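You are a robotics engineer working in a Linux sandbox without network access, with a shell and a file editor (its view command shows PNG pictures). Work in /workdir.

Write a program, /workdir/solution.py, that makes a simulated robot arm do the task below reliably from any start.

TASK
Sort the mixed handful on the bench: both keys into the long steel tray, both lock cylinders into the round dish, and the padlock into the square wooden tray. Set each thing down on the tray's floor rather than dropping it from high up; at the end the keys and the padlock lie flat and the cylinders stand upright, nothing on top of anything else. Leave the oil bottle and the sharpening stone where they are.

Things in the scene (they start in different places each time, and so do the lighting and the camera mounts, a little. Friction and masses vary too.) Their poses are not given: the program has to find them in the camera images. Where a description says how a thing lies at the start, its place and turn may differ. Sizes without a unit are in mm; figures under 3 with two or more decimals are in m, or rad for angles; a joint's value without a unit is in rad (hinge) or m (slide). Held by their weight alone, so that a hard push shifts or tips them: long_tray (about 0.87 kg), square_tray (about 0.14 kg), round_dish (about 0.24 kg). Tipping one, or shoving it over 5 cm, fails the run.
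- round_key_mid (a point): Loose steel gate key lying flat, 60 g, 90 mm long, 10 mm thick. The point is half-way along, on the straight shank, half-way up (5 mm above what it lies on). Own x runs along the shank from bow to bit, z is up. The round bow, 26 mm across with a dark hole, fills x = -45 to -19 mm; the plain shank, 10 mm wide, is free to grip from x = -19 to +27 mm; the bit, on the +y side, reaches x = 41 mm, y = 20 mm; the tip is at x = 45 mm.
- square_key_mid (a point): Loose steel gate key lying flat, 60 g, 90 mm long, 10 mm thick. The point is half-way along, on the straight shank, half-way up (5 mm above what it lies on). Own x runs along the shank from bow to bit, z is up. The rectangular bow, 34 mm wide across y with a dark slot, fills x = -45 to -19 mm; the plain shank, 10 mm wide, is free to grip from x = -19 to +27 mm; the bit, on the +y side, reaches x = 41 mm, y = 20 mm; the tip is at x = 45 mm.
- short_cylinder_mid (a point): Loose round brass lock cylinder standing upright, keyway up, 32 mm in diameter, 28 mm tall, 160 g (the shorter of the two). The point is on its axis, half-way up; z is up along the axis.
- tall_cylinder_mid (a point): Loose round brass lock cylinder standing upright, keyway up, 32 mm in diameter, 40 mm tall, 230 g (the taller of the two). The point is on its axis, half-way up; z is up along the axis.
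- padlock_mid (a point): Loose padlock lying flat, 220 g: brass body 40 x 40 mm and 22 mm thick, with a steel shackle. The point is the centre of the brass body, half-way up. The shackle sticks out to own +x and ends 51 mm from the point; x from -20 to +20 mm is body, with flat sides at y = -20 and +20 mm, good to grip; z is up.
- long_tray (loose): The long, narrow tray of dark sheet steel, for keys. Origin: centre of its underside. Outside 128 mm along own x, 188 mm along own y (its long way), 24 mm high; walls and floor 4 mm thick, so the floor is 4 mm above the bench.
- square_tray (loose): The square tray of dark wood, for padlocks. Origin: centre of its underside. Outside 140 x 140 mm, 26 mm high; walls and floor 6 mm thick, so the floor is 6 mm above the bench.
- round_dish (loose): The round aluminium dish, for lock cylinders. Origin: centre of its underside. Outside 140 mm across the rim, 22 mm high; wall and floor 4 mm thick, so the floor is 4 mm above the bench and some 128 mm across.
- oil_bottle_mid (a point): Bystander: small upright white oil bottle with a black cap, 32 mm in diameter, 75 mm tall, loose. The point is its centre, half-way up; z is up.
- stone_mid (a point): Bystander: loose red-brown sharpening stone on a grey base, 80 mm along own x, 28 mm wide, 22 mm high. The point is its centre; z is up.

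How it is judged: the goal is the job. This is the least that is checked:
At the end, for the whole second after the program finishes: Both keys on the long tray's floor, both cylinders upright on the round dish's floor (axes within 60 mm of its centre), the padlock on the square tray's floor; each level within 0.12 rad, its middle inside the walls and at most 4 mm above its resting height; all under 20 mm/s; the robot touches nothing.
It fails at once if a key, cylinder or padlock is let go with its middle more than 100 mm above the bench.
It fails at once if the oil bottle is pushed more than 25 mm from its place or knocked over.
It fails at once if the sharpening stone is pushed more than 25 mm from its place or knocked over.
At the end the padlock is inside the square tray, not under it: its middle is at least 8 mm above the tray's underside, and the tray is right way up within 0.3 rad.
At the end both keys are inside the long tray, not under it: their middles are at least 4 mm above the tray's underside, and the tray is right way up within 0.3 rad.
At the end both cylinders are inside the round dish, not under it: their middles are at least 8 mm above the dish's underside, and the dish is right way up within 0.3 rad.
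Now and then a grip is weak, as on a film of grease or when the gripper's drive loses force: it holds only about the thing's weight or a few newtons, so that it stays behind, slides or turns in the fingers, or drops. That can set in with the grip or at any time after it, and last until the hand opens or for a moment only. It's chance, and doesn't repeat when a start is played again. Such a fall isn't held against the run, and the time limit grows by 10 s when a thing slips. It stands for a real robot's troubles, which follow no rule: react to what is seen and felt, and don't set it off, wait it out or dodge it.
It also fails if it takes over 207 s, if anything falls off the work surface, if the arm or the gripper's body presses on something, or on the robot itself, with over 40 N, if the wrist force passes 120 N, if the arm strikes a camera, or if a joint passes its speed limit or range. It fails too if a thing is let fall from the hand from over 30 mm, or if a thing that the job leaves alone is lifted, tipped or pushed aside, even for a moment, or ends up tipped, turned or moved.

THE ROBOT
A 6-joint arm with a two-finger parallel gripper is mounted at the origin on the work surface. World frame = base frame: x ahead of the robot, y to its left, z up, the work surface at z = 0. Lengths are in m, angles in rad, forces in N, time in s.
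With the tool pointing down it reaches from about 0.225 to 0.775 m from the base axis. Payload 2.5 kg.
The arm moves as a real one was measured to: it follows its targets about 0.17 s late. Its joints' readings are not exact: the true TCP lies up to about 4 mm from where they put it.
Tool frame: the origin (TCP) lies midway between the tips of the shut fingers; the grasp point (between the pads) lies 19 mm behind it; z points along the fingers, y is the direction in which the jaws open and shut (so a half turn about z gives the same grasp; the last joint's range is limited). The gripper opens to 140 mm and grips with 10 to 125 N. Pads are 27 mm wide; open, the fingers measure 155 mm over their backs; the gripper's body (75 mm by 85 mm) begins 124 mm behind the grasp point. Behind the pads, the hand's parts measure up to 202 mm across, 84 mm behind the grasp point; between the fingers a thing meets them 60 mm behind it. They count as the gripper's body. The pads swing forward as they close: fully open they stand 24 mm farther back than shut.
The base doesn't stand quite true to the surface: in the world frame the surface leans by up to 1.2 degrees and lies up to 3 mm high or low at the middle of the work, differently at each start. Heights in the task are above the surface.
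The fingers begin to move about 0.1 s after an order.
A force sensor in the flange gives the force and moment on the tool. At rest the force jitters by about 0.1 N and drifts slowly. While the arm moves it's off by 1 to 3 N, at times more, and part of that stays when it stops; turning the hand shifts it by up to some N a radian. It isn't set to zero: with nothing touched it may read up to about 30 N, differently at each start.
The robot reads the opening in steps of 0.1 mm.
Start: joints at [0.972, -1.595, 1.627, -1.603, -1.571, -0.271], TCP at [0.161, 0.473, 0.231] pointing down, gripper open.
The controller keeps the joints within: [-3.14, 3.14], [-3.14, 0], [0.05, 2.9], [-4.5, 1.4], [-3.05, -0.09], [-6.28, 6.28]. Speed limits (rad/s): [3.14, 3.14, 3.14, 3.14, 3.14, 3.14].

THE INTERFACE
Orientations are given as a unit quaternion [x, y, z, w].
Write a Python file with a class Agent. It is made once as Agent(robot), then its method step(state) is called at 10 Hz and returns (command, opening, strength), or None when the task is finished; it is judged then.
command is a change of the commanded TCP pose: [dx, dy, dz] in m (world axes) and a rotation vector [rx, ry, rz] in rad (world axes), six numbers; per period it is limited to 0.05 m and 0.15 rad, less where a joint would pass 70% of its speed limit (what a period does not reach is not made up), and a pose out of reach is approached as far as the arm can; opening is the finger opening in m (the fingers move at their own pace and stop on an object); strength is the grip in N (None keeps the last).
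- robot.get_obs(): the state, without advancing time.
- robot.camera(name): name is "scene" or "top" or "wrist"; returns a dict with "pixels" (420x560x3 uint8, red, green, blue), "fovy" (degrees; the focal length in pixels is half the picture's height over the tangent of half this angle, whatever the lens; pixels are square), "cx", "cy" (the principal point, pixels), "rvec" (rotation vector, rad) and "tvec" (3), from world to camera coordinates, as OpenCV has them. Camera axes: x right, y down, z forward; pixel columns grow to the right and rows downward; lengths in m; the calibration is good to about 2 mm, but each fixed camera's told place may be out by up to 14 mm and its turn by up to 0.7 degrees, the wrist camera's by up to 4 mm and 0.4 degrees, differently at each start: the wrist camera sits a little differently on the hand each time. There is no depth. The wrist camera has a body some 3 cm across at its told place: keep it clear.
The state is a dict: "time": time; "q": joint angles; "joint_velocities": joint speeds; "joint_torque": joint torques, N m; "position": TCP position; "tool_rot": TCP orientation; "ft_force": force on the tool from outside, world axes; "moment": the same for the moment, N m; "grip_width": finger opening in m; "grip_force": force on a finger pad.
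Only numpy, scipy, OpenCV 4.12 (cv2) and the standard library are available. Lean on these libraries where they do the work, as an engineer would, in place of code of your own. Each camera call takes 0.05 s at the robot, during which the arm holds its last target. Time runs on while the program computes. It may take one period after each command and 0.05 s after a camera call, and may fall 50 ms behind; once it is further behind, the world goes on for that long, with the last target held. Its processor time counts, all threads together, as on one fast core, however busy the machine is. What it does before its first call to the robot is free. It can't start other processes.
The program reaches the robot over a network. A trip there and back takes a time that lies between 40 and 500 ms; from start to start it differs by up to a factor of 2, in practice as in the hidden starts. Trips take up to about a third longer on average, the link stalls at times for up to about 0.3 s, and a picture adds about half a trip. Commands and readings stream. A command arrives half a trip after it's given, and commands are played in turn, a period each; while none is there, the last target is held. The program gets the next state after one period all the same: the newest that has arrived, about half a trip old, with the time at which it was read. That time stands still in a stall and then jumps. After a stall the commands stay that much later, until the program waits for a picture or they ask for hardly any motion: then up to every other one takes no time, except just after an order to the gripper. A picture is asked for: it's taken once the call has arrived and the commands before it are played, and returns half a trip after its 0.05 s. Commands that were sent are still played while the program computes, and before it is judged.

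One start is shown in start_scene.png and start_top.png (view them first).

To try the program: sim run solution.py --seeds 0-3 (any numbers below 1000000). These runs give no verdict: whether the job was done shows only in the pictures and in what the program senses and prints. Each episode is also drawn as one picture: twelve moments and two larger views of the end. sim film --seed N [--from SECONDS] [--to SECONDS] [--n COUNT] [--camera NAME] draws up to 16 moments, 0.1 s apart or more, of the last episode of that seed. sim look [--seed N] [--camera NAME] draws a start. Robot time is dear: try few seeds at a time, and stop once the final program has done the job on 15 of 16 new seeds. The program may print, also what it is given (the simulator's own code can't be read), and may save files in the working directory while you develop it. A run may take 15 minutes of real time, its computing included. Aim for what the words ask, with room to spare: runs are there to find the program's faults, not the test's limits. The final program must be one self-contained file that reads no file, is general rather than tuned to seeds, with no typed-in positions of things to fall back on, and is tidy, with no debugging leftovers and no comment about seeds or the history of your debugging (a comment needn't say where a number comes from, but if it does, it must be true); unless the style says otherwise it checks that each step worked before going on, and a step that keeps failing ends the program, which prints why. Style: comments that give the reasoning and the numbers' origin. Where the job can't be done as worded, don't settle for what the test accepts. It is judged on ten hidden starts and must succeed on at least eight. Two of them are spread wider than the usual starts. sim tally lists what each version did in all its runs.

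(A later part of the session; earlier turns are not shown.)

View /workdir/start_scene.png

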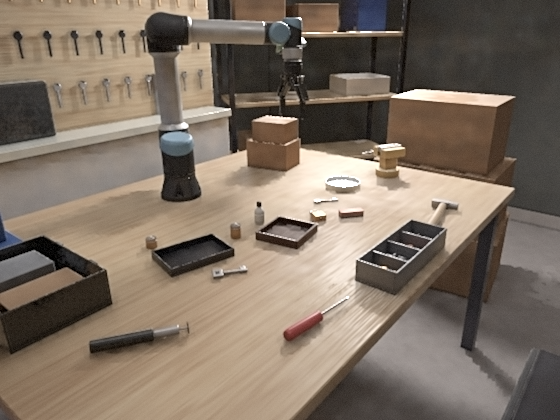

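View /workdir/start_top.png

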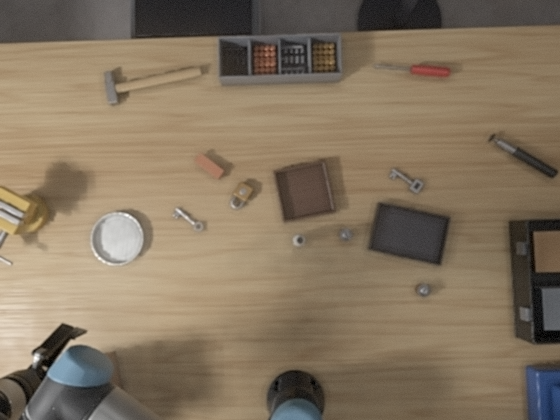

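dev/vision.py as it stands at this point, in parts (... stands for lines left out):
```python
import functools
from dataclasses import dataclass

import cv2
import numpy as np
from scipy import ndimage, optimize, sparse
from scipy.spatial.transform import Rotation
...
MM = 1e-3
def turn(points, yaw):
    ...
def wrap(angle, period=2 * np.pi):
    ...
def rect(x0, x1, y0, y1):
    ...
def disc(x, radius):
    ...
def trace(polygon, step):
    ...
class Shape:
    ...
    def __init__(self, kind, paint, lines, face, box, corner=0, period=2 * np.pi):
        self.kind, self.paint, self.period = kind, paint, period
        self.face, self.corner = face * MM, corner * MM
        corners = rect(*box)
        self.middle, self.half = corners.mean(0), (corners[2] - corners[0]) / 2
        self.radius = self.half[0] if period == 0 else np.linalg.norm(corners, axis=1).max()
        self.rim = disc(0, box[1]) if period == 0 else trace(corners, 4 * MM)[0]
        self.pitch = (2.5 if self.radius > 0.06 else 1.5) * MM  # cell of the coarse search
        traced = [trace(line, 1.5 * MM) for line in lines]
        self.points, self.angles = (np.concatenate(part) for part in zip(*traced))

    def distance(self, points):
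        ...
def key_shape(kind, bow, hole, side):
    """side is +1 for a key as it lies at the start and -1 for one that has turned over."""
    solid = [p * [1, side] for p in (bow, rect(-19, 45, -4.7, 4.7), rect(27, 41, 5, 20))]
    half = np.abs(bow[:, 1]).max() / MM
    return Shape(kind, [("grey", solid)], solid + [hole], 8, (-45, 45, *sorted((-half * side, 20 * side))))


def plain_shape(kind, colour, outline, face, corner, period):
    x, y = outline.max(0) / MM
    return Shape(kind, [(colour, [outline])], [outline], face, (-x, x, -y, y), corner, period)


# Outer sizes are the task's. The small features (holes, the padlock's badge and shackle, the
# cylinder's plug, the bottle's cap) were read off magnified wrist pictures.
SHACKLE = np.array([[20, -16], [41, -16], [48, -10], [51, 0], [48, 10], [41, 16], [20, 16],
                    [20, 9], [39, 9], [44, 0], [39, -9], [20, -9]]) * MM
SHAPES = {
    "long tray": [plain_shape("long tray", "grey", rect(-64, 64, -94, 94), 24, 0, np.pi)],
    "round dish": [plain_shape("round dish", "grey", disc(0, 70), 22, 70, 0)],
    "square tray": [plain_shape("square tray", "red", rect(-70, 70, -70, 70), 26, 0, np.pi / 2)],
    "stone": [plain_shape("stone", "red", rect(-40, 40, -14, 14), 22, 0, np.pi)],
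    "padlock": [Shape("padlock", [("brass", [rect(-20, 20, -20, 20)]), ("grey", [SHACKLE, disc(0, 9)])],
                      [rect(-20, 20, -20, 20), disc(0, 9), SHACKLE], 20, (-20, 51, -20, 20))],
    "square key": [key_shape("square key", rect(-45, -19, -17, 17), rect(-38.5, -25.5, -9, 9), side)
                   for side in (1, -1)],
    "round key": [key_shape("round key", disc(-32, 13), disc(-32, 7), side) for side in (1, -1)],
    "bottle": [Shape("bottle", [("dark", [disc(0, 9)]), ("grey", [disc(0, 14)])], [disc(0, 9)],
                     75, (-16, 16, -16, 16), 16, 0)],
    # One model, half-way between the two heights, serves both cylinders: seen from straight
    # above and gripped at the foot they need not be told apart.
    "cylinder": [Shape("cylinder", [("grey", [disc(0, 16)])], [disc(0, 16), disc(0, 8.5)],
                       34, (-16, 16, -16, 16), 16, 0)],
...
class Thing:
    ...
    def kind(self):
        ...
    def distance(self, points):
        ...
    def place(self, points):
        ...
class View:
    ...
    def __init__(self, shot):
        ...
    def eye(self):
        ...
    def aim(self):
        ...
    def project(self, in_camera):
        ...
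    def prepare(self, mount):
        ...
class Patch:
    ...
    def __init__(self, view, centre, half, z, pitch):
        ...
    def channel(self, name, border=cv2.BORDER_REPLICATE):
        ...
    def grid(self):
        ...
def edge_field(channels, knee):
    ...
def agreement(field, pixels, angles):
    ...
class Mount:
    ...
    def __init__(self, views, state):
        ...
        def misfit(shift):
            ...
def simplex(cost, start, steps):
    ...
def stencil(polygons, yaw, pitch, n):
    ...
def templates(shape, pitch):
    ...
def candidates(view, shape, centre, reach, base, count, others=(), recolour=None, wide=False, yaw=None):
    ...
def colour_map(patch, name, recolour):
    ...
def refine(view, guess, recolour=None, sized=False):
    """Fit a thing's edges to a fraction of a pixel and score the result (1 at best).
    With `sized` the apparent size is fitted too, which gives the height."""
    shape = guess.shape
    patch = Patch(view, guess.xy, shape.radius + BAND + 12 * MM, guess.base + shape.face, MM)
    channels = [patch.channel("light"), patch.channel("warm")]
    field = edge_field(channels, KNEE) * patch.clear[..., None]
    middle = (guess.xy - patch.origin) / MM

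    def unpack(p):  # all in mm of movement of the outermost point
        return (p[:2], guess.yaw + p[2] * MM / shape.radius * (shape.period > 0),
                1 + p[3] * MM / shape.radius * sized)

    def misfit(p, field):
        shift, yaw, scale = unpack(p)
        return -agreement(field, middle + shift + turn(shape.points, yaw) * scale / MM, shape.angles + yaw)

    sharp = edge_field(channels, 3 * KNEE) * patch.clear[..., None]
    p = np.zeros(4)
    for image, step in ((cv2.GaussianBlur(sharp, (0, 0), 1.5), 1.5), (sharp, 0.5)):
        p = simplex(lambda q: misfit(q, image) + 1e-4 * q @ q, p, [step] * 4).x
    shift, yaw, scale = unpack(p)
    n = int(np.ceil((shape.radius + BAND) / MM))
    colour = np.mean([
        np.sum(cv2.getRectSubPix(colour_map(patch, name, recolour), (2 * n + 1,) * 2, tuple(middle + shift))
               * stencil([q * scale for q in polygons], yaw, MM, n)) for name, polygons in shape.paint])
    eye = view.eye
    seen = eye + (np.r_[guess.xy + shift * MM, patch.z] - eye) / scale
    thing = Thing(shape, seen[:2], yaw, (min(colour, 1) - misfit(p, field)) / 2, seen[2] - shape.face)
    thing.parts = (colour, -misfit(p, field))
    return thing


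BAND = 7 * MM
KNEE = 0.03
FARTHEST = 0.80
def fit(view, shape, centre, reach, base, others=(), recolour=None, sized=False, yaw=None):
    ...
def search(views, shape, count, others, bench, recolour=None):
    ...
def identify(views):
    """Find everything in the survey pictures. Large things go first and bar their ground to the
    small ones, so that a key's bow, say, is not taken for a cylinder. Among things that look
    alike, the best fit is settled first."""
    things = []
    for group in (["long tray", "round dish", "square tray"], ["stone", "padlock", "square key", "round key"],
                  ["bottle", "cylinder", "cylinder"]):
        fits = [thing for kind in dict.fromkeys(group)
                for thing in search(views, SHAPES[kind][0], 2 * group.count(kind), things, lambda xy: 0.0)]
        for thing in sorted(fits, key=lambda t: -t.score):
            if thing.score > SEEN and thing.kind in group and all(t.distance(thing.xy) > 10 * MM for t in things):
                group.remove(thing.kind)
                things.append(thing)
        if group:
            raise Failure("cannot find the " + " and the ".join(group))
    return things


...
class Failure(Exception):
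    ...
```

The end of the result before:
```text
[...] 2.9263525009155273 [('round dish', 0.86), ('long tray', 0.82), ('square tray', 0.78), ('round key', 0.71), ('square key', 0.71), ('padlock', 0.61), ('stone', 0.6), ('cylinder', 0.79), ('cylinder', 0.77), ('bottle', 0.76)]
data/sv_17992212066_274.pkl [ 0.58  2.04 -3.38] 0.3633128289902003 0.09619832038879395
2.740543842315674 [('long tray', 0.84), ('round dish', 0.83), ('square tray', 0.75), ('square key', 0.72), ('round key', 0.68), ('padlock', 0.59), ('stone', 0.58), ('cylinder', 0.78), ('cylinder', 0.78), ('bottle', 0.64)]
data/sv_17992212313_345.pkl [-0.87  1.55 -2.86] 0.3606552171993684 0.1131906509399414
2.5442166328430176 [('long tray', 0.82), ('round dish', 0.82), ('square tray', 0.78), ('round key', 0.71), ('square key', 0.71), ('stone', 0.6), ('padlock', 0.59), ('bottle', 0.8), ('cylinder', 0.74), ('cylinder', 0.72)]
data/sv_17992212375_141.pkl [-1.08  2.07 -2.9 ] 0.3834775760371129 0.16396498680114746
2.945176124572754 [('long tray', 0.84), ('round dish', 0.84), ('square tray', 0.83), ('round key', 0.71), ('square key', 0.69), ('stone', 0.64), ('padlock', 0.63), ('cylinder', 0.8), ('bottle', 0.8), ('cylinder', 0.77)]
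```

```bash
cd /workdir; cat > dev/agent.py <<'E'


# ---------------------------------------------------------------- the bench's height

class Bench:
    """The bench's height as the arm's own readings have it: a leaning plane plus a gentle warp
    from the joints' errors, estimated by Gaussian-process regression on looks and touches."""

    def __init__(self):
        self.places, self.heights, self.errors = np.zeros((0, 2)), [], []

    @staticmethod
    def kernel(a, b):
        # 3 mm of offset, 0.012 rad of lean (two thirds of the most), 0.7 mm of warp over 0.25 m.
        apart = np.linalg.norm(a[:, None] - b, axis=-1)
        return ((3 * MM) ** 2 + 0.012 ** 2 * (a - MIDDLE) @ (b - MIDDLE).T
                + (0.7 * MM) ** 2 * np.exp(-0.5 * (apart / 0.25) ** 2))

    def add(self, xy, height, error):
        self.places = np.vstack([self.places, xy])
        self.heights.append(height)
        self.errors.append(error)

    def estimate(self, xy):
        """The height at xy and its standard deviation."""
        at = np.array([xy])
        cross = self.kernel(self.places, at)[:, 0]
        weights = np.linalg.solve(self.kernel(self.places, self.places) + np.diag(np.square(self.errors)), cross)
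        return weights @ self.heights, np.sqrt(self.kernel(at, at)[0, 0] - weights @ cross)

    def __call__(self, xy):
        return self.estimate(xy)[0]


MIDDLE = np.array([0.5, 0.0])
TRAYS = {"long tray": 4 * MM, "round dish": 4 * MM, "square tray": 6 * MM}
HOME = {"round key": "long tray", "square key": "long tray", "cylinder": "round dish", "padlock": "square tray"}
# grip point along own x, width, tip height
GRIPS = {"round key": (2 * MM, 10 * MM, 1.5 * MM), "square key": (2 * MM, 10 * MM, 1.5 * MM),
         "cylinder": (0, 32 * MM, 2.5 * MM), "padlock": (2 * MM, 40 * MM, 2.5 * MM)}
OPEN = 0.14
STRENGTH = 25.0
CRUISE = 0.11
CARRY = 0.045
NEAREST, REACH = 0.25, 0.76
LEASH = 1.0 * MM


def setback(opening):
    """How far the fingertips stand behind the TCP: a 100 mm link, 24 mm back when fully open."""
    return 0.1 * (np.sqrt(1 - 0.05 ** 2) - np.sqrt(1 - (opening / 0.2 - 0.05) ** 2))


def hand_points(opening, thickness, half_depth):
    side = trace(np.array([[-half_depth, 0], [half_depth, 0], [half_depth, thickness], [-half_depth, thickness]]),
                 9 * MM)[0] + [0, opening / 2]
    return np.vstack([side, -side])


def gap(points, thing):
    """Least distance of each set of points (last but one axis) from a thing; for a tray, from its wall."""
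    d = thing.distance(points)
    if thing.kind in TRAYS:
        d = np.abs(d + TRAYS[thing.kind] / 2) - TRAYS[thing.kind] / 2
    return d.min(-1)


def hand_gap(xy, yaw, opening, things):
    """Room around the lowered fingers. Only the bottle is tall enough to meet the knuckles."""
    pads, knuckles = (xy[..., None, :] + turn(hand_points(opening, *size), yaw[..., None])
                      for size in ((9 * MM, 14 * MM), (30 * MM, 20 * MM)))
    return np.min([gap(knuckles if t.kind == "bottle" else pads, t) for t in things], 0)


def route(start, goal, things):
    """A smooth path that keeps the load over bare bench where it can, so that a dropped part
    hits nothing, and that gives the bottle the widest berth."""
    step = 0.0125
    places = np.array([t.xy for t in things] + [start, goal])
    low, high = places.min(0) - [0.1, 0.0], places.max(0) + [0.03, 0.0]
    axes = [np.arange(a, b + step, step) for a, b in zip(low, high)]
    grid = np.stack(np.meshgrid(*axes, indexing="ij"), -1)
    radius = np.linalg.norm(grid, axis=-1)
    cost = 1 + 100.0 * ((radius < NEAREST + 0.03) | (radius > REACH))
    for thing in things:
        weight, berth = {"bottle": (60, 0.11), "stone": (20, 0.08), "cylinder": (20, 0.08)}.get(thing.kind, (5, 0.05))
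        cost += weight * np.clip(1 - thing.distance(grid) / berth, 0, 1) ** 2
    index = np.arange(cost.size).reshape(cost.shape)
    edges = []
    for dx, dy in ((1, 0), (0, 1), (1, 1), (1, -1), (2, 1), (2, -1), (1, 2), (1, -2)):
        a = index[:len(index) - dx, max(0, -dy):index.shape[1] - max(0, dy)].ravel()
        b = a + dx * index.shape[1] + dy
        edges.append((np.hypot(dx, dy) * (cost.flat[a] + cost.flat[b]), a, b))
    weights, a, b = map(np.concatenate, zip(*edges))
    cells = grid.reshape(-1, 2)
    first, last = (np.linalg.norm(cells - p, axis=1).argmin() for p in (start, goal))
    _, before = sparse.csgraph.dijkstra(sparse.csr_matrix((weights, (a, b)), (cost.size,) * 2), False, last, True)
    path = [first]
    while path[-1] != last:
        path.append(before[path[-1]])
    points = np.vstack([start, cells[path[1:-1]], goal])
    for _ in range(4):
        points[1:-1] = (points[:-2] + 2 * points[1:-1] + points[2:]) / 4
    return points


# ---------------------------------------------------------------- the arm

def orientation(pose):
    return Rotation.from_euler("ZYX", [pose[3], pose[4], np.pi])


class Arm:
    """Motions as generators that yield one command a period.
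    A pose is (x, y, z, yaw, pitch); at pitch 0 the tool points down with its x axis along yaw."""

    def __init__(self, state):
        self.state, self.history = state, [state]
        x_axis = Rotation.from_quat(state["tool_rot"]).apply([1, 0, 0])
        self.pose = np.r_[state["position"], np.arctan2(x_axis[1], x_axis[0]), 0.0]
        self.opening = OPEN

    def update(self, state):
        if state["time"] > self.state["time"]:
            self.history = self.history[-20:] + [state]
        self.state = state

    def force(self, readings=1):
        return np.mean([s["ft_force"] for s in self.history[-readings:]], 0)

    def send(self, pose):
        rotation = (orientation(pose) * orientation(self.pose).inv()).as_rotvec()
        command = np.r_[pose[:3] - self.pose[:3], rotation]
        self.pose = np.array(pose, float)
        return command, self.opening, STRENGTH

    def wait(self, periods):
        for _ in range(periods):
            yield self.send(self.pose)

    def follow(self, poses, speed, stop=None):
        """Run through the poses with eased ends. False if `stop` cut it short."""
        poses = np.vstack([self.pose, poses])
        legs = np.diff(poses, axis=0)
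        # The last joint turns by the hand's turn less the base's; 1.8 rad/s keeps it and the base
        # under the 2.2 rad/s at which the controller would cut commands short.
        swing = np.diff(np.arctan2(poses[:, 1], poses[:, 0]))
        seconds = np.max([np.linalg.norm(legs[:, :3], axis=1) / speed, np.linalg.norm(legs[:, 3:], axis=1) / 1.4,
                          np.abs(legs[:, 3] - swing) / 1.8, np.abs(swing) / 1.5], 0)
        clock = np.r_[0, np.cumsum(seconds + 1e-6)]
        n = int(np.ceil(clock[-1] / 0.1))
        progress = np.cumsum(np.convolve(np.ones(n), [1, 2, 2, 2, 1] if n > 2 else [1, 2, 1]))
        for t in progress / progress[-1] * clock[-1]:
            if stop and stop():
                return False
            yield self.send(np.array([np.interp(t, clock, column) for column in poses.T]))
        return True

    def move(self, xy, z, yaw, pitch=0.0, speed=0.4, stop=None):
        return (yield from self.follow([np.r_[xy, z, yaw, pitch]], speed, stop))

    def move_z(self, z, speed=0.2, stop=None):
        return (yield from self.move(self.pose[:2], z, *self.pose[3:], speed, stop))

    def settle(self, tolerance=0.4 * MM):
        """Wait until the readings have caught up with the commands."""
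        for _ in range(15):
            if np.linalg.norm(self.state["position"] - self.pose[:3]) < tolerance:
                return True
            yield self.send(self.pose)
        return False

    def fingers(self, opening):
        """Work the fingers and wait until they have arrived or stopped on something."""
        self.opening, before = opening, self.state["grip_width"]
        for _ in range(20):
            yield self.send(self.pose)
            last, now = (s["grip_width"] for s in self.history[-2:])
            if abs(now - opening) < MM or (abs(now - last) < 0.3 * MM and abs(now - before) > 2 * MM):
                return

    def touch(self, expected, margin, stop=None):
        """Go down to `margin` above the expected TCP height, then feel for contact and stop there.
        Returns the TCP height of contact, or None if there is none.

        Fingertips on the bench measured 45 N per mm of overshoot, and a reading is half a second
        behind its command. So the command is never let more than LEASH below the last reading,
        which bounds the force whatever the link does."""
        free = self.force(3)[2]
        yield from self.move_z(expected + margin, 0.12, stop)
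        for _ in range(15):
            if self.state["position"][2] - self.pose[2] < 0.5 * MM or self.force()[2] - free > 8:
                break
            yield self.send(self.pose)
        if self.force()[2] - free < 8:
            free = self.force(2)[2]
        while self.force()[2] - free < 2.5:
            if self.pose[2] < expected - margin - 4 * MM or (stop and stop()):
                return None
            z = np.clip(self.state["position"][2] - LEASH, self.pose[2] - 0.3 * MM, self.pose[2])
            yield self.send(np.r_[self.pose[:2], z, self.pose[3:]])
        # The readings give way by 1 mm for every 140 N.
        contact = self.state["position"][2] + (self.force()[2] - free) / 140 * MM
        yield self.send(np.r_[self.pose[:2], contact + 0.2 * MM, self.pose[3:]])
        return contact


# ---------------------------------------------------------------- the job

class Agent:
    def __init__(self, robot):
        for shapes in SHAPES.values():  # free of charge before the first call to the robot
            for shape in shapes:
                templates(shape, shape.pitch), templates(shape, 3 * shape.pitch)
        self.robot, self.arm, self.bench = robot, None, Bench()
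        self.things, self.mount = [], None
        self.job = self.run()

    def step(self, state):
        self.arm = self.arm or Arm(state)
        self.arm.update(state)
        try:
            return next(self.job, None)
        except Failure as reason:
            self.say(f"giving up: {reason}")
            return None

    def say(self, text):
        print(f"{self.arm.state['time']:5.1f} s  {text}")

    def run(self):
        views = yield from self.sweep()
        self.mount = Mount(views, self.arm.state)
        self.things = identify([view.prepare(self.mount) for view in views])
        for tray in sorted((t for t in self.things if t.kind in TRAYS), key=lambda t: t.xy[1]):
            yield from self.inspect(tray)
            self.bench.add(tray.xy, tray.base, 1.5 * MM)
        tries = collections.Counter()
        while todo := [t for t in self.things if t.kind in HOME and not self.is_sorted(t)]:
            part = min(todo, key=lambda t: np.linalg.norm(t.xy - self.arm.pose[:2]))
            tries[part] += 1
            if tries[part] > 5:
                raise Failure(f"the {part.kind} is still not in its tray after five tries")
            yield from self.sort(part)
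        self.say("all five parts are in their trays")

    def others(self, thing):
        return [t for t in self.things if t is not thing]

    def tray_under(self, xy):
        return next((t for t in self.things if t.kind in TRAYS and t.distance(xy) < 0), None)

    def floor(self, xy):
        """Height above the bench of what a thing at xy lies on."""
        tray = self.tray_under(xy)
        return TRAYS[tray.kind] if tray else 0.0

    def is_sorted(self, part):
        tray = self.tray_under(part.xy)
        if not tray or tray.kind != HOME[part.kind]:
            return False
        rim = part.place(part.shape.rim)
        return min(gap(rim, t) for t in self.others(part)) > -2 * MM

    # -- looking

    def picture(self):
        yield from self.arm.wait(2)
        return View(self.robot.camera("wrist"))

    def sweep(self):
        """Pictures of the whole reach ahead of the robot, overlapping by half."""
        views = []
        yield from self.arm.move_z(self.arm.pose[2] + 0.03)
        for y in np.linspace(0.32, -0.48, 5):
            yield from self.arm.move([0.5, y], 0.38, np.pi / 2)
            views.append((yield from self.picture()))
        return views

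    def look(self, xy, yaw, height, lead):
        """A picture with xy `lead` ahead of the TCP, towards the camera's side."""
        arm = self.arm
        if arm.pose[2] < self.bench(arm.pose[:2]) + CRUISE - 0.01:
            yield from arm.move_z(self.bench(arm.pose[:2]) + CRUISE)
        arm.opening = OPEN
        stand = xy - turn([lead, 0], yaw)
        stand *= np.clip(np.linalg.norm(stand), NEAREST, REACH - 0.01) / np.linalg.norm(stand)
        yield from arm.move(stand, self.bench(xy) + height, yaw)
        if arm.state["grip_width"] < OPEN - 0.03:
            yield from arm.wait(2)
        return (yield from self.picture()).prepare(self.mount)

    def inspect(self, tray):
        """Measure a tray from close by."""
        view = yield from self.look(tray.xy, self.arm.pose[3], 0.17, 0.035)
        seen = fit(view, tray.shape, tray.xy, 0.03, self.bench(tray.xy), sized=True)
        if not seen or seen.score < SEEN:
            raise Failure(f"the {tray.kind} is not where it was")
        self.adopt(tray, seen)
        return view

    def adopt(self, thing, seen):
        vars(thing).update(vars(seen))

    def spot(self, part, view, reach):
        """Look for a part around where it is thought to be; True if it is there."""
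        fits = []
        contexts = {None} | {RECOLOUR[t.kind] for t in self.things
                             if t.kind in TRAYS and t.distance(part.xy) < reach and part.kind != "padlock"}
        taken = [t for t in self.others(part) if t.kind not in TRAYS]
        base = self.bench(part.xy) + self.floor(part.xy)
        for shape in SHAPES[part.kind]:
            for recolour in contexts:
                fits.append(fit(view, shape, part.xy, reach, base, taken, recolour))
        seen = max(filter(None, fits), key=lambda t: t.score, default=None)
        if seen and seen.score > SEEN:
            self.adopt(part, seen)
            return True
        return False

    def find(self, part):
        """Search for a part that is not where it should be."""
        view = yield from self.look(part.xy, self.arm.pose[3], 0.2, 0.04)
        if not self.spot(part, view, 0.12):
            raise Failure(f"cannot find the {part.kind}")

    # -- handling

    def plan_grip(self, part):
        """The TCP's place and yaw, and the opening, that leave the fingers most room."""
        along, width, _ = GRIPS[part.kind]
        now = self.arm.pose[3]
        yaws = now + np.arange(-6, 7) * np.pi / 12 if part.shape.period == 0 else (
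            now + wrap(part.yaw - now, np.pi) + np.array([-np.pi, 0, np.pi]))
        options = []
        for slack in (10 * MM, 5 * MM):
            xy = np.tile(part.place([along, 0]), (len(yaws), 1))
            room = hand_gap(xy, yaws, width + 2 * slack, self.others(part))
            merit = np.minimum(room, 15 * MM) + np.minimum(room, slack) - self.effort(yaws)
            options += zip(merit, xy, yaws, [width + 2 * slack] * len(yaws))
        return max(options, key=lambda option: option[0])[1:]

    def effort(self, yaws):
        """A turn's cost in terms of room; it rises steeply where the last joint would wind up."""
        return 2 * MM * np.abs(yaws - self.arm.pose[3]) + 0.1 * np.maximum(np.abs(yaws) - 4.5, 0)

    def plan_place(self, part, tray, offset, twist):
        """The part's pose in the tray that leaves most room around it and the opening fingers.
        The hand is at `offset` and `twist` in the part's frame. A partner still to come is
        allowed for as the mirror image through the tray's centre."""
        shape, now = part.shape, self.arm.pose[3]
        steps = np.arange(-48, 49, 4) * MM
        spots = np.stack(np.meshgrid(steps, steps), -1).reshape(-1, 2)
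        spots = spots[tray.shape.distance(spots) < -TRAYS[tray.kind] - shape.half.min()]
        turns = tray.yaw + np.arange(12) * np.pi / 6
        yaws = np.tile(now + wrap(turns + twist - now) - twist, len(spots))
        xy = np.repeat(tray.place(spots), len(turns), 0)
        rim = xy[:, None] + turn(shape.rim[::3], yaws[:, None])
        hand = xy + turn(offset, yaws)
        opening = GRIPS[part.kind][1] + 12 * MM
        near = [t for t in self.others(part) if t is tray or t.distance(tray.xy) < 0.15 and t.kind not in TRAYS]
        room = np.min([gap(rim, t) for t in near] + [hand_gap(hand, yaws + twist, opening, near)], 0)
        if any(HOME.get(t.kind) == tray.kind and tray.distance(t.xy) > 0 for t in self.others(part)):
            pads = hand[:, None] + turn(hand_points(opening, 9 * MM, 14 * MM), (yaws + twist)[:, None])
            mirrored = 2 * tray.xy - np.concatenate([rim, pads], 1)
            room = np.minimum(room, shape.distance(turn(mirrored - xy[:, None], -yaws[:, None])).min(1))
        best = np.argmax(np.minimum(room, 25 * MM) - self.effort(yaws + twist))
        if room[best] < 2 * MM:
            raise Failure(f"no room for the {part.kind} in the {tray.kind}")
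        return xy[best], yaws[best], hand[best]

    def sort(self, part):
        """One try at a part: look, pick, carry, set down, and look at the result."""
        arm = self.arm
        tray = next(t for t in self.things if t.kind == HOME[part.kind])
        view = yield from self.look(part.xy, self.plan_grip(part)[1], CRUISE, 0.075)
        if not self.spot(part, view, 0.02):
            yield from self.find(part)
            return
        if self.is_sorted(part):
            return
        _, width, tips = GRIPS[part.kind]
        xy, yaw, opening = self.plan_grip(part)
        arm.opening = opening
        yield from arm.move(xy, arm.pose[2], yaw)
        height, error = self.bench.estimate(xy)
        floor = self.floor(xy)
        contact = yield from arm.touch(height + floor - setback(opening), 2.5 * error + MM)
        if contact is None:
            raise Failure(f"cannot feel the bench by the {part.kind}")
        ground = contact + setback(opening)
        self.bench.add(xy, ground - floor, 0.3 * MM)
        yield arm.send(np.r_[xy, ground + tips - setback(width), yaw, 0])
        yield from arm.wait(1)
        yield from arm.fingers(0.0)
        held = arm.state["grip_width"]
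        if abs(held - width) > 4 * MM:
            self.say(f"missed the {part.kind}")
            yield from arm.fingers(opening)
            return

        def lost():
            return arm.state["grip_width"] < held - 3 * MM

        offset, twist = turn(xy - part.xy, -part.yaw), yaw - part.yaw
        spot, spot_yaw, hand = self.plan_place(part, tray, offset, twist)
        path = route(xy, hand, self.others(part))
        done = np.r_[0, np.cumsum(np.linalg.norm(np.diff(path, axis=0), axis=1))]
        lift = CARRY + tips
        poses = np.c_[path, [self.bench(p) + lift for p in path],
                      np.interp(done, [0, done[-1]], [yaw, spot_yaw + twist]), np.zeros(len(path))]
        self.note('lift')
        if (yield from arm.move_z(poses[0, 2], 0.12, lost)) and (yield from arm.follow(poses[1:], 0.25, lost)):
            height, error = self.bench.estimate(hand)
            rest = TRAYS[tray.kind] + tips - setback(width)
            self.note('lower')
            contact = yield from arm.touch(height + rest, 2.5 * error + MM, lost)
        if lost():
            self.say(f"the {part.kind} slipped out")
            gone = next((s for s in arm.history[::-1] if s["grip_width"] > held - MM), arm.history[0])
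            part.xy = gone["position"][:2].copy()
            yield from self.find(part)
            return
        if contact is None:
            raise Failure(f"cannot feel the floor of the {tray.kind}")
        if abs(contact - rest - height) < 2.5 * error:
            self.bench.add(hand, contact - rest, 0.5 * MM)
        yield from arm.fingers(held + 12 * MM)
        part.xy, part.yaw = spot, spot_yaw
        view = yield from self.inspect(tray)
        for inside in [t for t in self.things if t.kind in HOME and tray.distance(t.xy) < 0]:
            if not self.spot(inside, view, 0.015):
                yield from self.find(inside)
        self.say(f"{part.kind}: " + ("in the " + tray.kind if self.is_sorted(part) else "not seated"))

    def note(self, t): pass


RECOLOUR = {"long tray": -1, "round dish": 1, "square tray": None}
E
cat > dev/log.py <<'E'


import pickle, time, os
np.set_printoptions(precision=2, suppress=True)
_A = Agent
class _Robot:
    def __init__(s, r, a): s.r, s.a = r, a
    def get_obs(s): return s.r.get_obs()
    def camera(s, n):
        c = s.r.camera(n); s.a.pics.append((n, c, s.a.arm.state))
        with open(s.a.fn + '.pics', 'ab') as f: pickle.dump(s.a.pics[-1], f)
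        return c
class Agent(_A):
    def __init__(s, robot):
        s.pics = []; s.fn = f'/workdir/data/r_{int(time.time())}_{os.getpid()}'; print(s.fn)
        s.f = open(s.fn + '.log', 'wb', 0)
        super().__init__(_Robot(robot, s))
        add = s.bench.add
        def add2(xy, h, e):
            m, sd = s.bench.estimate(xy); s.say(f'   bench at {xy} {h*1e3:.1f} (pred {m*1e3:.1f} sd {sd*1e3:.1f}) e={e*1e3}'); add(xy, h, e)
        s.bench.add = add2
    def step(s, st):
        r = super().step(st); s.f.write(pickle.dumps((st, s.arm.pose.copy(), s.arm.opening))); return r
    def note(s, t): s.say(f"   {t} w={s.arm.state['grip_width']*1e3:.1f} F={s.arm.state['grip_force']:.1f}")
    def adopt(s, t, seen):
        s.say(f'   saw {seen.kind} {seen.xy*1e3} moved {(seen.xy-t.xy)*1e3} dyaw {wrap(seen.yaw-t.yaw, t.shape.period or 1e-9):.2f} score {seen.score:.2f} {np.array(seen.parts)} base {seen.base*1e3:.1f}')
        super().adopt(t, seen)
E
sed -i 's/^import functools/import collections\nimport functools/' dev/vision.py
cat dev/vision.py dev/agent.py dev/log.py > dev/run.py; sim run dev/run.py --seeds 0-1
```

```text
seed 0: stopped at 19.71 s: the force at the wrist passed 120 N (19.71 s, 0.95 s of it while the program computed)
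  peaks (forces smoothed over 0.04 s; joint_speed as a share of its limit): {'wrist_N': 129.63, 'joint_speed': 0.52}
  printed:
    /workdir/data/r_1799221868_11185
     11.4 s     saw long tray [ 646.85 -254.85] moved [ 6.08 -2.68] dyaw 0.00 score 0.68 [0.53 0.84] base -25.6
     11.4 s     bench at [ 0.65 -0.25] -25.6 (pred 0.0 sd 4.7) e=1.5
     13.3 s     saw round dish [607.01  37.74] moved [ 3.55 -5.96] dyaw 0.00 score 0.76 [0.73 0.8 ] base -16.4
     13.3 s     bench at [0.61 0.04] -16.4 (pred -10.7 sd 2.7) e=1.5
     15.1 s     saw square tray [532.52 330.96] moved [ 4.44 -4.59] dyaw -0.00 score 0.69 [0.61 0.77] base -19.6
     15.1 s     bench at [0.53 0.33] -19.6 (pred -5.1 sd 2.9) e=1.5
     17.1 s     saw padlock [449.07 195.16] moved [-2.01 -2.53] dyaw -0.00 score 0.68 [0.66 0.69] base -15.0
seed 1: ran (33.68 s, 0.83 s of it while the program computed)
  peaks (forces smoothed over 0.04 s; joint_speed as a share of its limit): {'wrist_N': 50.32, 'joint_speed': 0.33}
  printed:
    /workdir/data/r_1799221868_11187
     12.0 s     saw square tray [ 616.94 -370.19] moved [-1.56 -0.08] dyaw 0.00 score 0.78 [0.9  0.66] base -1.2
     12.0 s     bench at [ 0.62 -0.37] -1.2 (pred 0.0 sd 5.6) e=1.5
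     14.1 s     saw round dish [693.54 -70.39] moved [-2.67 -1.78] dyaw 0.00 score 0.76 [0.71 0.8 ] base -15.0
     14.1 s     bench at [ 0.69 -0.07] -15.0 (pred -0.6 sd 2.8) e=1.5
     16.5 s     saw long tray [476.48 384.4 ] moved [-0.57  0.77] dyaw 0.00 score 0.73 [0.69 0.77] base -10.1
     16.5 s     bench at [0.48 0.38] -10.1 (pred -14.5 sd 4.0) e=1.5
     18.5 s     saw cylinder [377.38 189.03] moved [ 0.48 -2.04] dyaw 0.00 score 0.79 [0.89 0.7 ] base -4.4
     21.6 s     bench at [0.38 0.19] 2.1 (pred -4.3 sd 1.9) e=0.3
     22.7 s     lift w=30.5 F=25.0
     26.7 s     lower w=30.5 F=24.9
     30.3 s     saw round dish [693.52 -70.27] moved [-0.02  0.11] dyaw 0.00 score 0.77 [0.73 0.8 ] base -14.2
     31.5 s  giving up: cannot find the cylinder
seed 0 drawn, picture: /workdir/pics/film_13_0.png
seed 1 drawn, picture: /workdir/pics/film_13_1.png
2 run
```

```bash
cd /workdir; cat > dev/common.py <<'E'
import pickle,glob,sys,cv2,numpy as np
np.set_printoptions(precision=2,suppress=True,linewidth=160)
def load(f):
    o=[]
    with open(f,'rb') as h:
        while True:
            try: o.append(pickle.load(h))
            except EOFError: return o
def draw(im,v,t,k=1):
    P=np.c_[t.place(t.shape.points),np.full(len(t.shape.points),t.base+t.shape.face)]
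    for u in (v.project(P@v.rotation.T+v.tvec)+.5)*k-.5:
        if 0<=u[0]<im.shape[1]-1 and 0<=u[1]<im.shape[0]-1: im[int(round(u[1])),int(round(u[0]))]=(0,255,0)
E
cat > dev/t2.py <<'E'
import sys; sys.path.insert(0,'dev')
from common import *
from vision import *
rows=[]
for f in sorted(glob.glob('data/r_*.pics')):
    P=load(f); V=[View(c) for n,c,s in P]; m=Mount(V[:5],P[4][2]); print(m.shift*1e3,m.score)
    for (n,c,s),v in zip(P,V): print(np.round(v.eye,4)*1e3,s['position']*1e3)
    for v in V: v.prepare(m)
    T=identify(V[:5]); tr=sorted(T[:3],key=lambda t:t.xy[1]); ims=[]
    for t,i in zip(tr,(5,6,7)):
        r=fit(V[i],t.shape,t.xy,0.03,0,sized=True); print(t.kind,r.base)
        im=cv2.resize(P[i][1]['pixels'][:,:,::-1],None,fx=2,fy=2,interpolation=cv2.INTER_CUBIC); draw(im,V[i],r,2); ims.append(im[20:600,250:850])
    rows.append(np.hstack(ims))
cv2.imwrite('m1.png',np.vstack(rows))
cv2.imwrite('m2.png',np.hstack([p[1]['pixels'][:,:,::-1] for p in P[-3:]]))
E
python3 dev/t2.py
```

View /workdir/m1.png

View /workdir/m2.png

```text
[-1.03  8.15 -8.3 ] 0.029856203544850496
[507.6 398.2 603.1] [473.66 332.85 370.86]
[509.1 199.1 603.8] [500.83 166.37 380.2 ]
[509.1  -0.9 603.7] [500.69 -46.99 379.96]
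[ 509.1 -201.1  603.6] [ 500.59 -250.37  379.99]
[ 509.1 -401.2  603.6] [ 500.83 -439.82  380.7 ]
[ 649.  -210.8  395. ] [ 625.68 -308.86  193.19]
[612.7  84.5 383.5] [608.53 -25.7  160.97]
[537.4 376.7 388.9] [538.97 261.37 164.42]
[451.9 208.2 319.2] [523.24 191.91 104.96]
long tray -0.025617895741530318
round dish -0.016638647096113436
square tray -0.02003682875854771
[-2.06 -6.36 -3.19] 0.028471891526553383
[507.6 398.2 603.1] [434.1  351.44 357.26]
[509.1 198.9 603.8] [500.81 162.33 380.19]
[509.1  -1.1 603.7] [500.82 -31.35 379.99]
[ 509.1 -201.   603.6] [ 500.82 -220.35  380.2 ]
[ 509.1 -401.3  603.6] [ 500.78 -421.59  380.77]
[ 626.7 -328.1  395.1] [ 589.67 -424.53  222.34]
[704.7 -27.9 393.2] [ 681.58 -163.75  169.61]
[486.8 424.5 379.4] [511.17 281.   157.7 ]
[386.7 195.1 329.9] [399.86 165.88 117.31]
[702.5 -27.9 381.4] [ 692.24 -100.92  133.02]
[698.7 -56.1 411.4] [ 692.76 -110.17  162.91]
square tray -0.0011741971722777703
round dish -0.0149235883911941
long tray -0.00992560294192827
```

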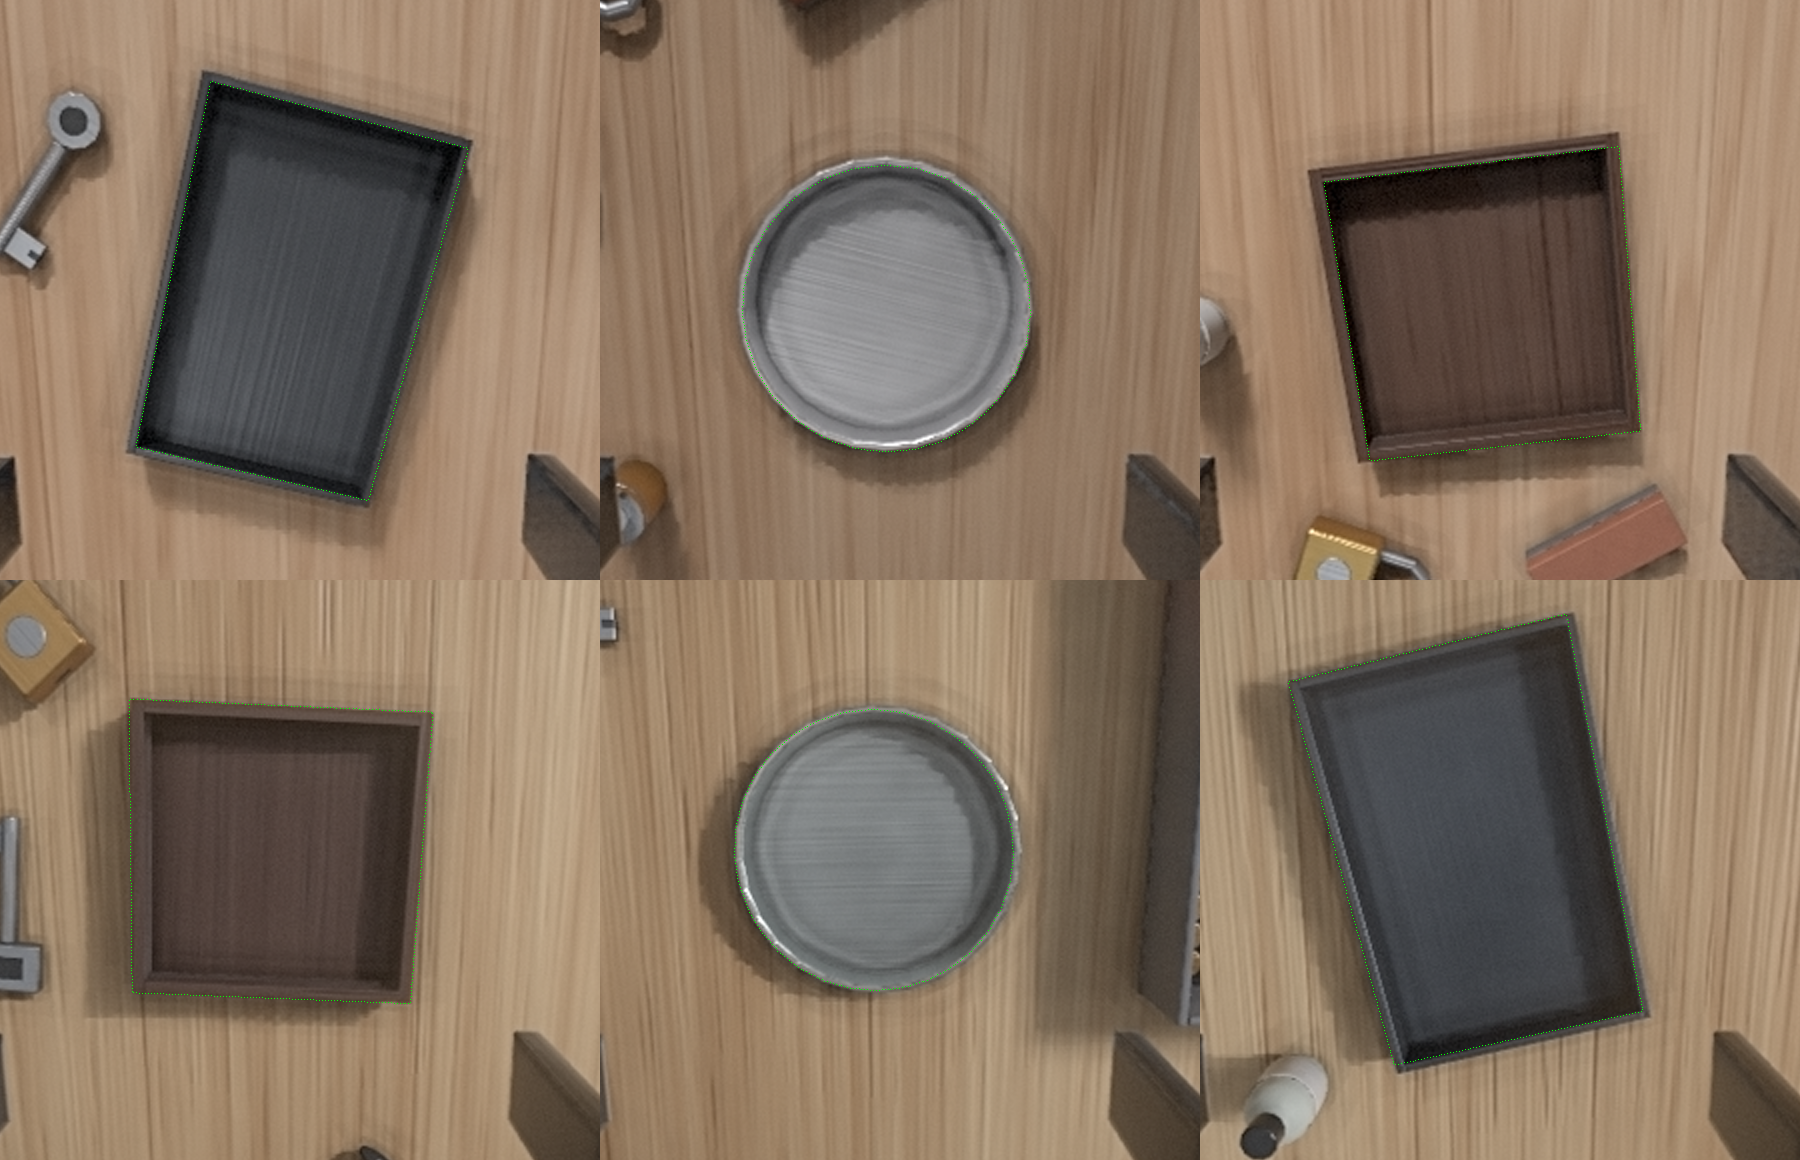

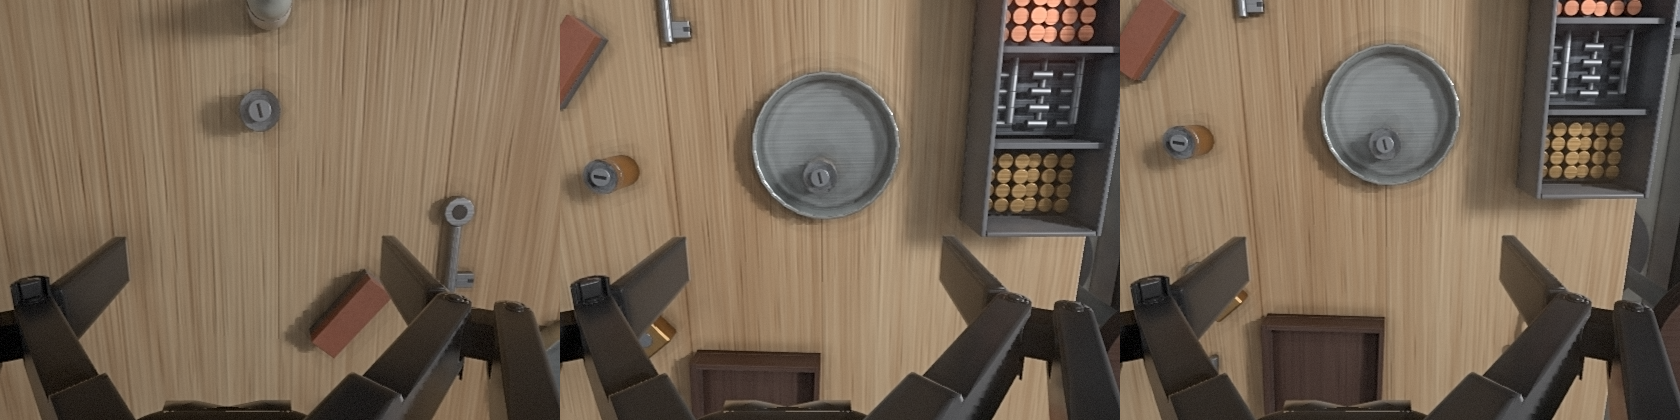

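```bash
cd /workdir; python3 - <<'E'
s=open('dev/vision.py').read()
a=s.index("def plain_shape"); b=s.index("# Outer sizes")
s=s[:a]+'''def tray_shape(kind, colour, x, y, height, period):
    """Both edges of the rim are modelled, as one line alone may settle on the wrong edge."""
    wall = TRAYS[kind] / MM
    rims = [rect(-x + d, x - d, -y + d, y - d) if period else disc(0, x - d) for d in (0, wall)]
    return Shape(kind, [(colour, rims[:1])], rims, height, (-x, x, -y, y), 0 if period else x, period)


'''+s[b:]
s=s.replace('plain_shape("long tray", "grey", rect(-64, 64, -94, 94), 24, 0, np.pi)','tray_shape("long tray", "grey", 64, 94, 24, np.pi)')
s=s.replace('plain_shape("round dish", "grey", disc(0, 70), 22, 70, 0)','tray_shape("round dish", "grey", 70, 70, 22, 0)')
s=s.replace('plain_shape("square tray", "red", rect(-70, 70, -70, 70), 26, 0, np.pi / 2)','tray_shape("square tray", "red", 70, 70, 26, np.pi / 2)')
s=s.replace('plain_shape("stone", "red", rect(-40, 40, -14, 14), 22, 0, np.pi)','Shape("stone", [("red", [rect(-40, 40, -14, 14)])], [rect(-40, 40, -14, 14)],\n                    22, (-40, 40, -14, 14), period=np.pi)')
s=s.replace("MM = 1e-3\n",'MM = 1e-3\nTRAYS = {"long tray": 4 * MM, "round dish": 4 * MM, "square tray": 6 * MM}\n')
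s=s.replace("34, (-16, 16, -16, 16), 16, 0)],","""34, (-16, 16, -16, 16), 16, 0),
                 Shape("cylinder", [("brass", [FLANK])], [disc(0, 16), disc(0, 8.5)],
                       34, (-16, 16, -16, 16), 16)],""")
s=s.replace("SHAPES = {","FLANK = np.vstack([np.roll(disc(0, 17), 8, 0)[2:15], np.roll(disc(10, 16), 8, 0)[14:1:-1]])\nSHAPES = {")
s=s.replace("self.half[0] if period == 0 else","self.half[0] if corner else").replace("if period == 0 else trace","if corner else trace")
s=s.replace("        self.points, self.angles","        self.points, self.angles")
s=s.replace('''    p = np.zeros(4)
    for image, step in ((cv2.GaussianBlur(sharp, (0, 0), 1.5), 1.5), (sharp, 0.5)):
        p = simplex(lambda q: misfit(q, image) + 1e-4 * q @ q, p, [step] * 4).x
''','''    soft = cv2.GaussianBlur(sharp, (0, 0), 1.0)
    p = np.zeros(4)
    if sized:
        p = min((np.array([0, 0, 0, d]) for d in np.linspace(-4, 4, 9)), key=lambda q: misfit(q, soft))
    for image, step in ((soft, 1.0), (sharp, 0.5)):
        p = simplex(lambda q: misfit(q, image) + 1e-4 * q @ q, p, [step] * 4).x
''')
s=s.replace("        self.radius = self.half[0] if corner else np.linalg.norm(corners, axis=1).max()\n","        drawn = [p for _, polygons in paint for p in polygons] + lines\n        self.radius = np.linalg.norm(np.vstack(drawn), axis=1).max()\n")
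open('dev/vision.py','w').write(s)
s=open('dev/agent.py').read()
s=s.replace('TRAYS = {"long tray": 4 * MM, "round dish": 4 * MM, "square tray": 6 * MM}\n','')
s=s.replace("        self.mount = Mount(","        yield from self.arm.settle()\n        self.mount = Mount(")
s=s.replace("            self.bench.add(tray.xy, tray.base, 1.5 * MM)\n","            self.bench.add(tray.xy, tray.base, 100 * MM)\n")
s=s.replace("0.17, 0.035)",'0.17, -0.06 if oblique else 0.035)').replace("def inspect(self, tray):","def inspect(self, tray, oblique=False):").replace("view = yield from self.inspect(tray)",'view = yield from self.inspect(tray, tray.kind == "round dish")')
s=s.replace("if part.shape.period == 0 else","if part.shape.corner else").replace('"round dish": 1,','"round dish": None,')
open('dev/agent.py','w').write(s)
s=open('dev/t2.py').read()
s=s.replace("m=Mount(V[:5],P[4][2])","m=Mount(V[:5],dict(position=np.array([.5,-.48,.38]),tool_rot=Rotation.from_euler('ZYX',[np.pi/2,0,np.pi]).as_quat()))").replace("    for (n,c,s),v in zip(P,V): print(np.round(v.eye,4)*1e3,s['position']*1e3)\n","")
open('dev/t2.py','w').write(s)
E
python3 dev/t2.py; cat dev/vision.py dev/agent.py dev/log.py > dev/run.py; sim run dev/run.py --seeds 0-1
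```

```text
[ 0.84  2.31 -2.72] 0.37118346743810493
long tray -0.002524572185453579
round dish -0.0022826340096709155
square tray 0.002030986038412473
[-2.45  1.27 -3.18] 0.36344393802509706
square tray -0.003635818342841747
round dish -0.006726648023645677
long tray -0.003968778497869176
seed 0: ran (66.19 s, 0.81 s of it while the program computed)
  peaks (forces smoothed over 0.04 s; joint_speed as a share of its limit): {'wrist_N': 21.41, 'joint_speed': 0.51}
  printed:
    /workdir/data/r_1799222016_12940
     11.3 s     saw long tray [ 643.46 -256.68] moved [ 1.03 -0.09] dyaw 0.00 score 0.87 [0.92 0.82] base -2.4
     11.3 s     bench at [ 0.64 -0.26] -2.4 (pred 0.0 sd 4.7) e=100.0
     13.2 s     saw round dish [604.09  36.93] moved [ 0.03 -0.81] dyaw 0.00 score 0.83 [0.91 0.74] base -2.1
     13.2 s     bench at [0.6  0.04] -2.1 (pred -0.0 sd 3.4) e=100.0
     15.1 s     saw square tray [529.91 333.03] moved [3.91 1.63] dyaw 0.00 score 0.66 [0.56 0.76] base -14.8
     15.1 s     bench at [0.53 0.33] -14.8 (pred -0.0 sd 5.1) e=100.0
     17.1 s     saw padlock [452.08 192.61] moved [ 3.56 -0.73] dyaw -0.00 score 0.66 [0.67 0.66] base -0.0
     23.4 s     bench at [0.45 0.19] 5.5 (pred -0.0 sd 3.9) e=0.3
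     24.4 s     lift w=38.8 F=25.9
     26.3 s     lower w=38.8 F=25.7
     30.5 s     bench at [0.52 0.33] 7.6 (pred 6.7 sd 1.7) e=0.5
     32.8 s     saw square tray [529.39 331.91] moved [-0.52 -1.12] dyaw 0.00 score 0.79 [0.82 0.77] base 4.7
     32.8 s     saw padlock [513.09 327.51] moved [-1.39  0.3 ] dyaw -0.01 score 0.73 [0.74 0.71] base 13.5
     32.8 s  padlock: in the square tray
     34.6 s     saw cylinder [447.77 110.44] moved [0.95 1.23] dyaw 0.00 score 0.81 [0.88 0.74] base 4.3
     39.2 s     bench at [0.45 0.11] 4.4 (pred 4.3 sd 0.6) e=0.3
     40.2 s     lift w=30.5 F=24.9
     42.2 s     lower w=30.5 F=24.8
     46.7 s     bench at [0.63 0.04] 4.3 (pred 3.6 sd 2.0) e=0.5
     49.4 s     saw round dish [606.74  38.01] moved [2.65 1.08] dyaw 0.00 score 0.80 [0.87 0.73] base -1.7
     49.4 s     saw cylinder [624.53  40.46] moved [-3.56 -0.46] dyaw 0.00 score 0.51 [0.41 0.6 ] base 8.2
     49.4 s  cylinder: in the round dish
     50.7 s     saw cylinder [474.89 -59.73] moved [2.58 1.34] dyaw 0.00 score 0.83 [0.91 0.75] base 2.3
     55.6 s     bench at [ 0.47 -0.06] 2.6 (pred 2.3 sd 0.7) e=0.3
     56.5 s     lift w=30.9 F=24.9
     58.3 s     lower w=30.9 F=24.6
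     61.0 s     bench at [0.58 0.03] 4.0 (pred 4.0 sd 0.3) e=0.5
     63.3 s     saw round dish [606.43  37.97] moved [-0.31 -0.04] dyaw 0.00 score 0.81 [0.86 0.75] base -1.3
     63.3 s     saw cylinder [624.6   40.72] moved [0.07 0.26] dyaw 0.00 score 0.49 [0.4  0.59] base 8.3
     64.3 s  giving up: cannot find the cylinder
seed 1: ran (49.17 s, 0.7 s of it while the program computed)
  peaks (forces smoothed over 0.04 s; joint_speed as a share of its limit): {'wrist_N': 26.08, 'joint_speed': 0.34}
  printed:
    /workdir/data/r_1799222015_12942
     12.0 s     saw square tray [ 619.3  -362.34] moved [1.07 0.18] dyaw 0.00 score 0.64 [0.64 0.65] base -12.9
     12.0 s     bench at [ 0.62 -0.36] -12.9 (pred 0.0 sd 5.5) e=100.0
     14.0 s     saw round dish [696.62 -60.97] moved [ 3.37 -1.5 ] dyaw 0.00 score 0.81 [0.91 0.71] base -7.0
     14.0 s     bench at [ 0.7  -0.06] -7.0 (pred -0.0 sd 3.9) e=100.0
     16.5 s     saw long tray [479.81 391.19] moved [-0.61 -0.45] dyaw 0.00 score 0.84 [0.89 0.8 ] base -3.8
     16.5 s     bench at [0.48 0.39] -3.8 (pred 0.0 sd 5.6) e=100.0
     18.5 s     saw cylinder [378.07 196.56] moved [ 0.54 -2.47] dyaw 0.00 score 0.77 [0.87 0.67] base -0.0
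     28.4 s     bench at [0.38 0.2 ] 2.1 (pred -0.0 sd 4.1) e=0.3
     29.4 s     lift w=30.5 F=26.0
     33.4 s     lower w=30.5 F=25.8
     42.7 s     bench at [ 0.69 -0.08] -1.7 (pred 0.4 sd 3.9) e=0.5
     45.5 s     saw round dish [695.89 -61.32] moved [-0.73 -0.34] dyaw 0.00 score 0.81 [0.9  0.72] base -7.4
     47.1 s  giving up: cannot find the cylinder
seed 0 drawn, picture: /workdir/pics/film_15_0.png
seed 1 drawn, picture: /workdir/pics/film_15_1.png
2 run
```

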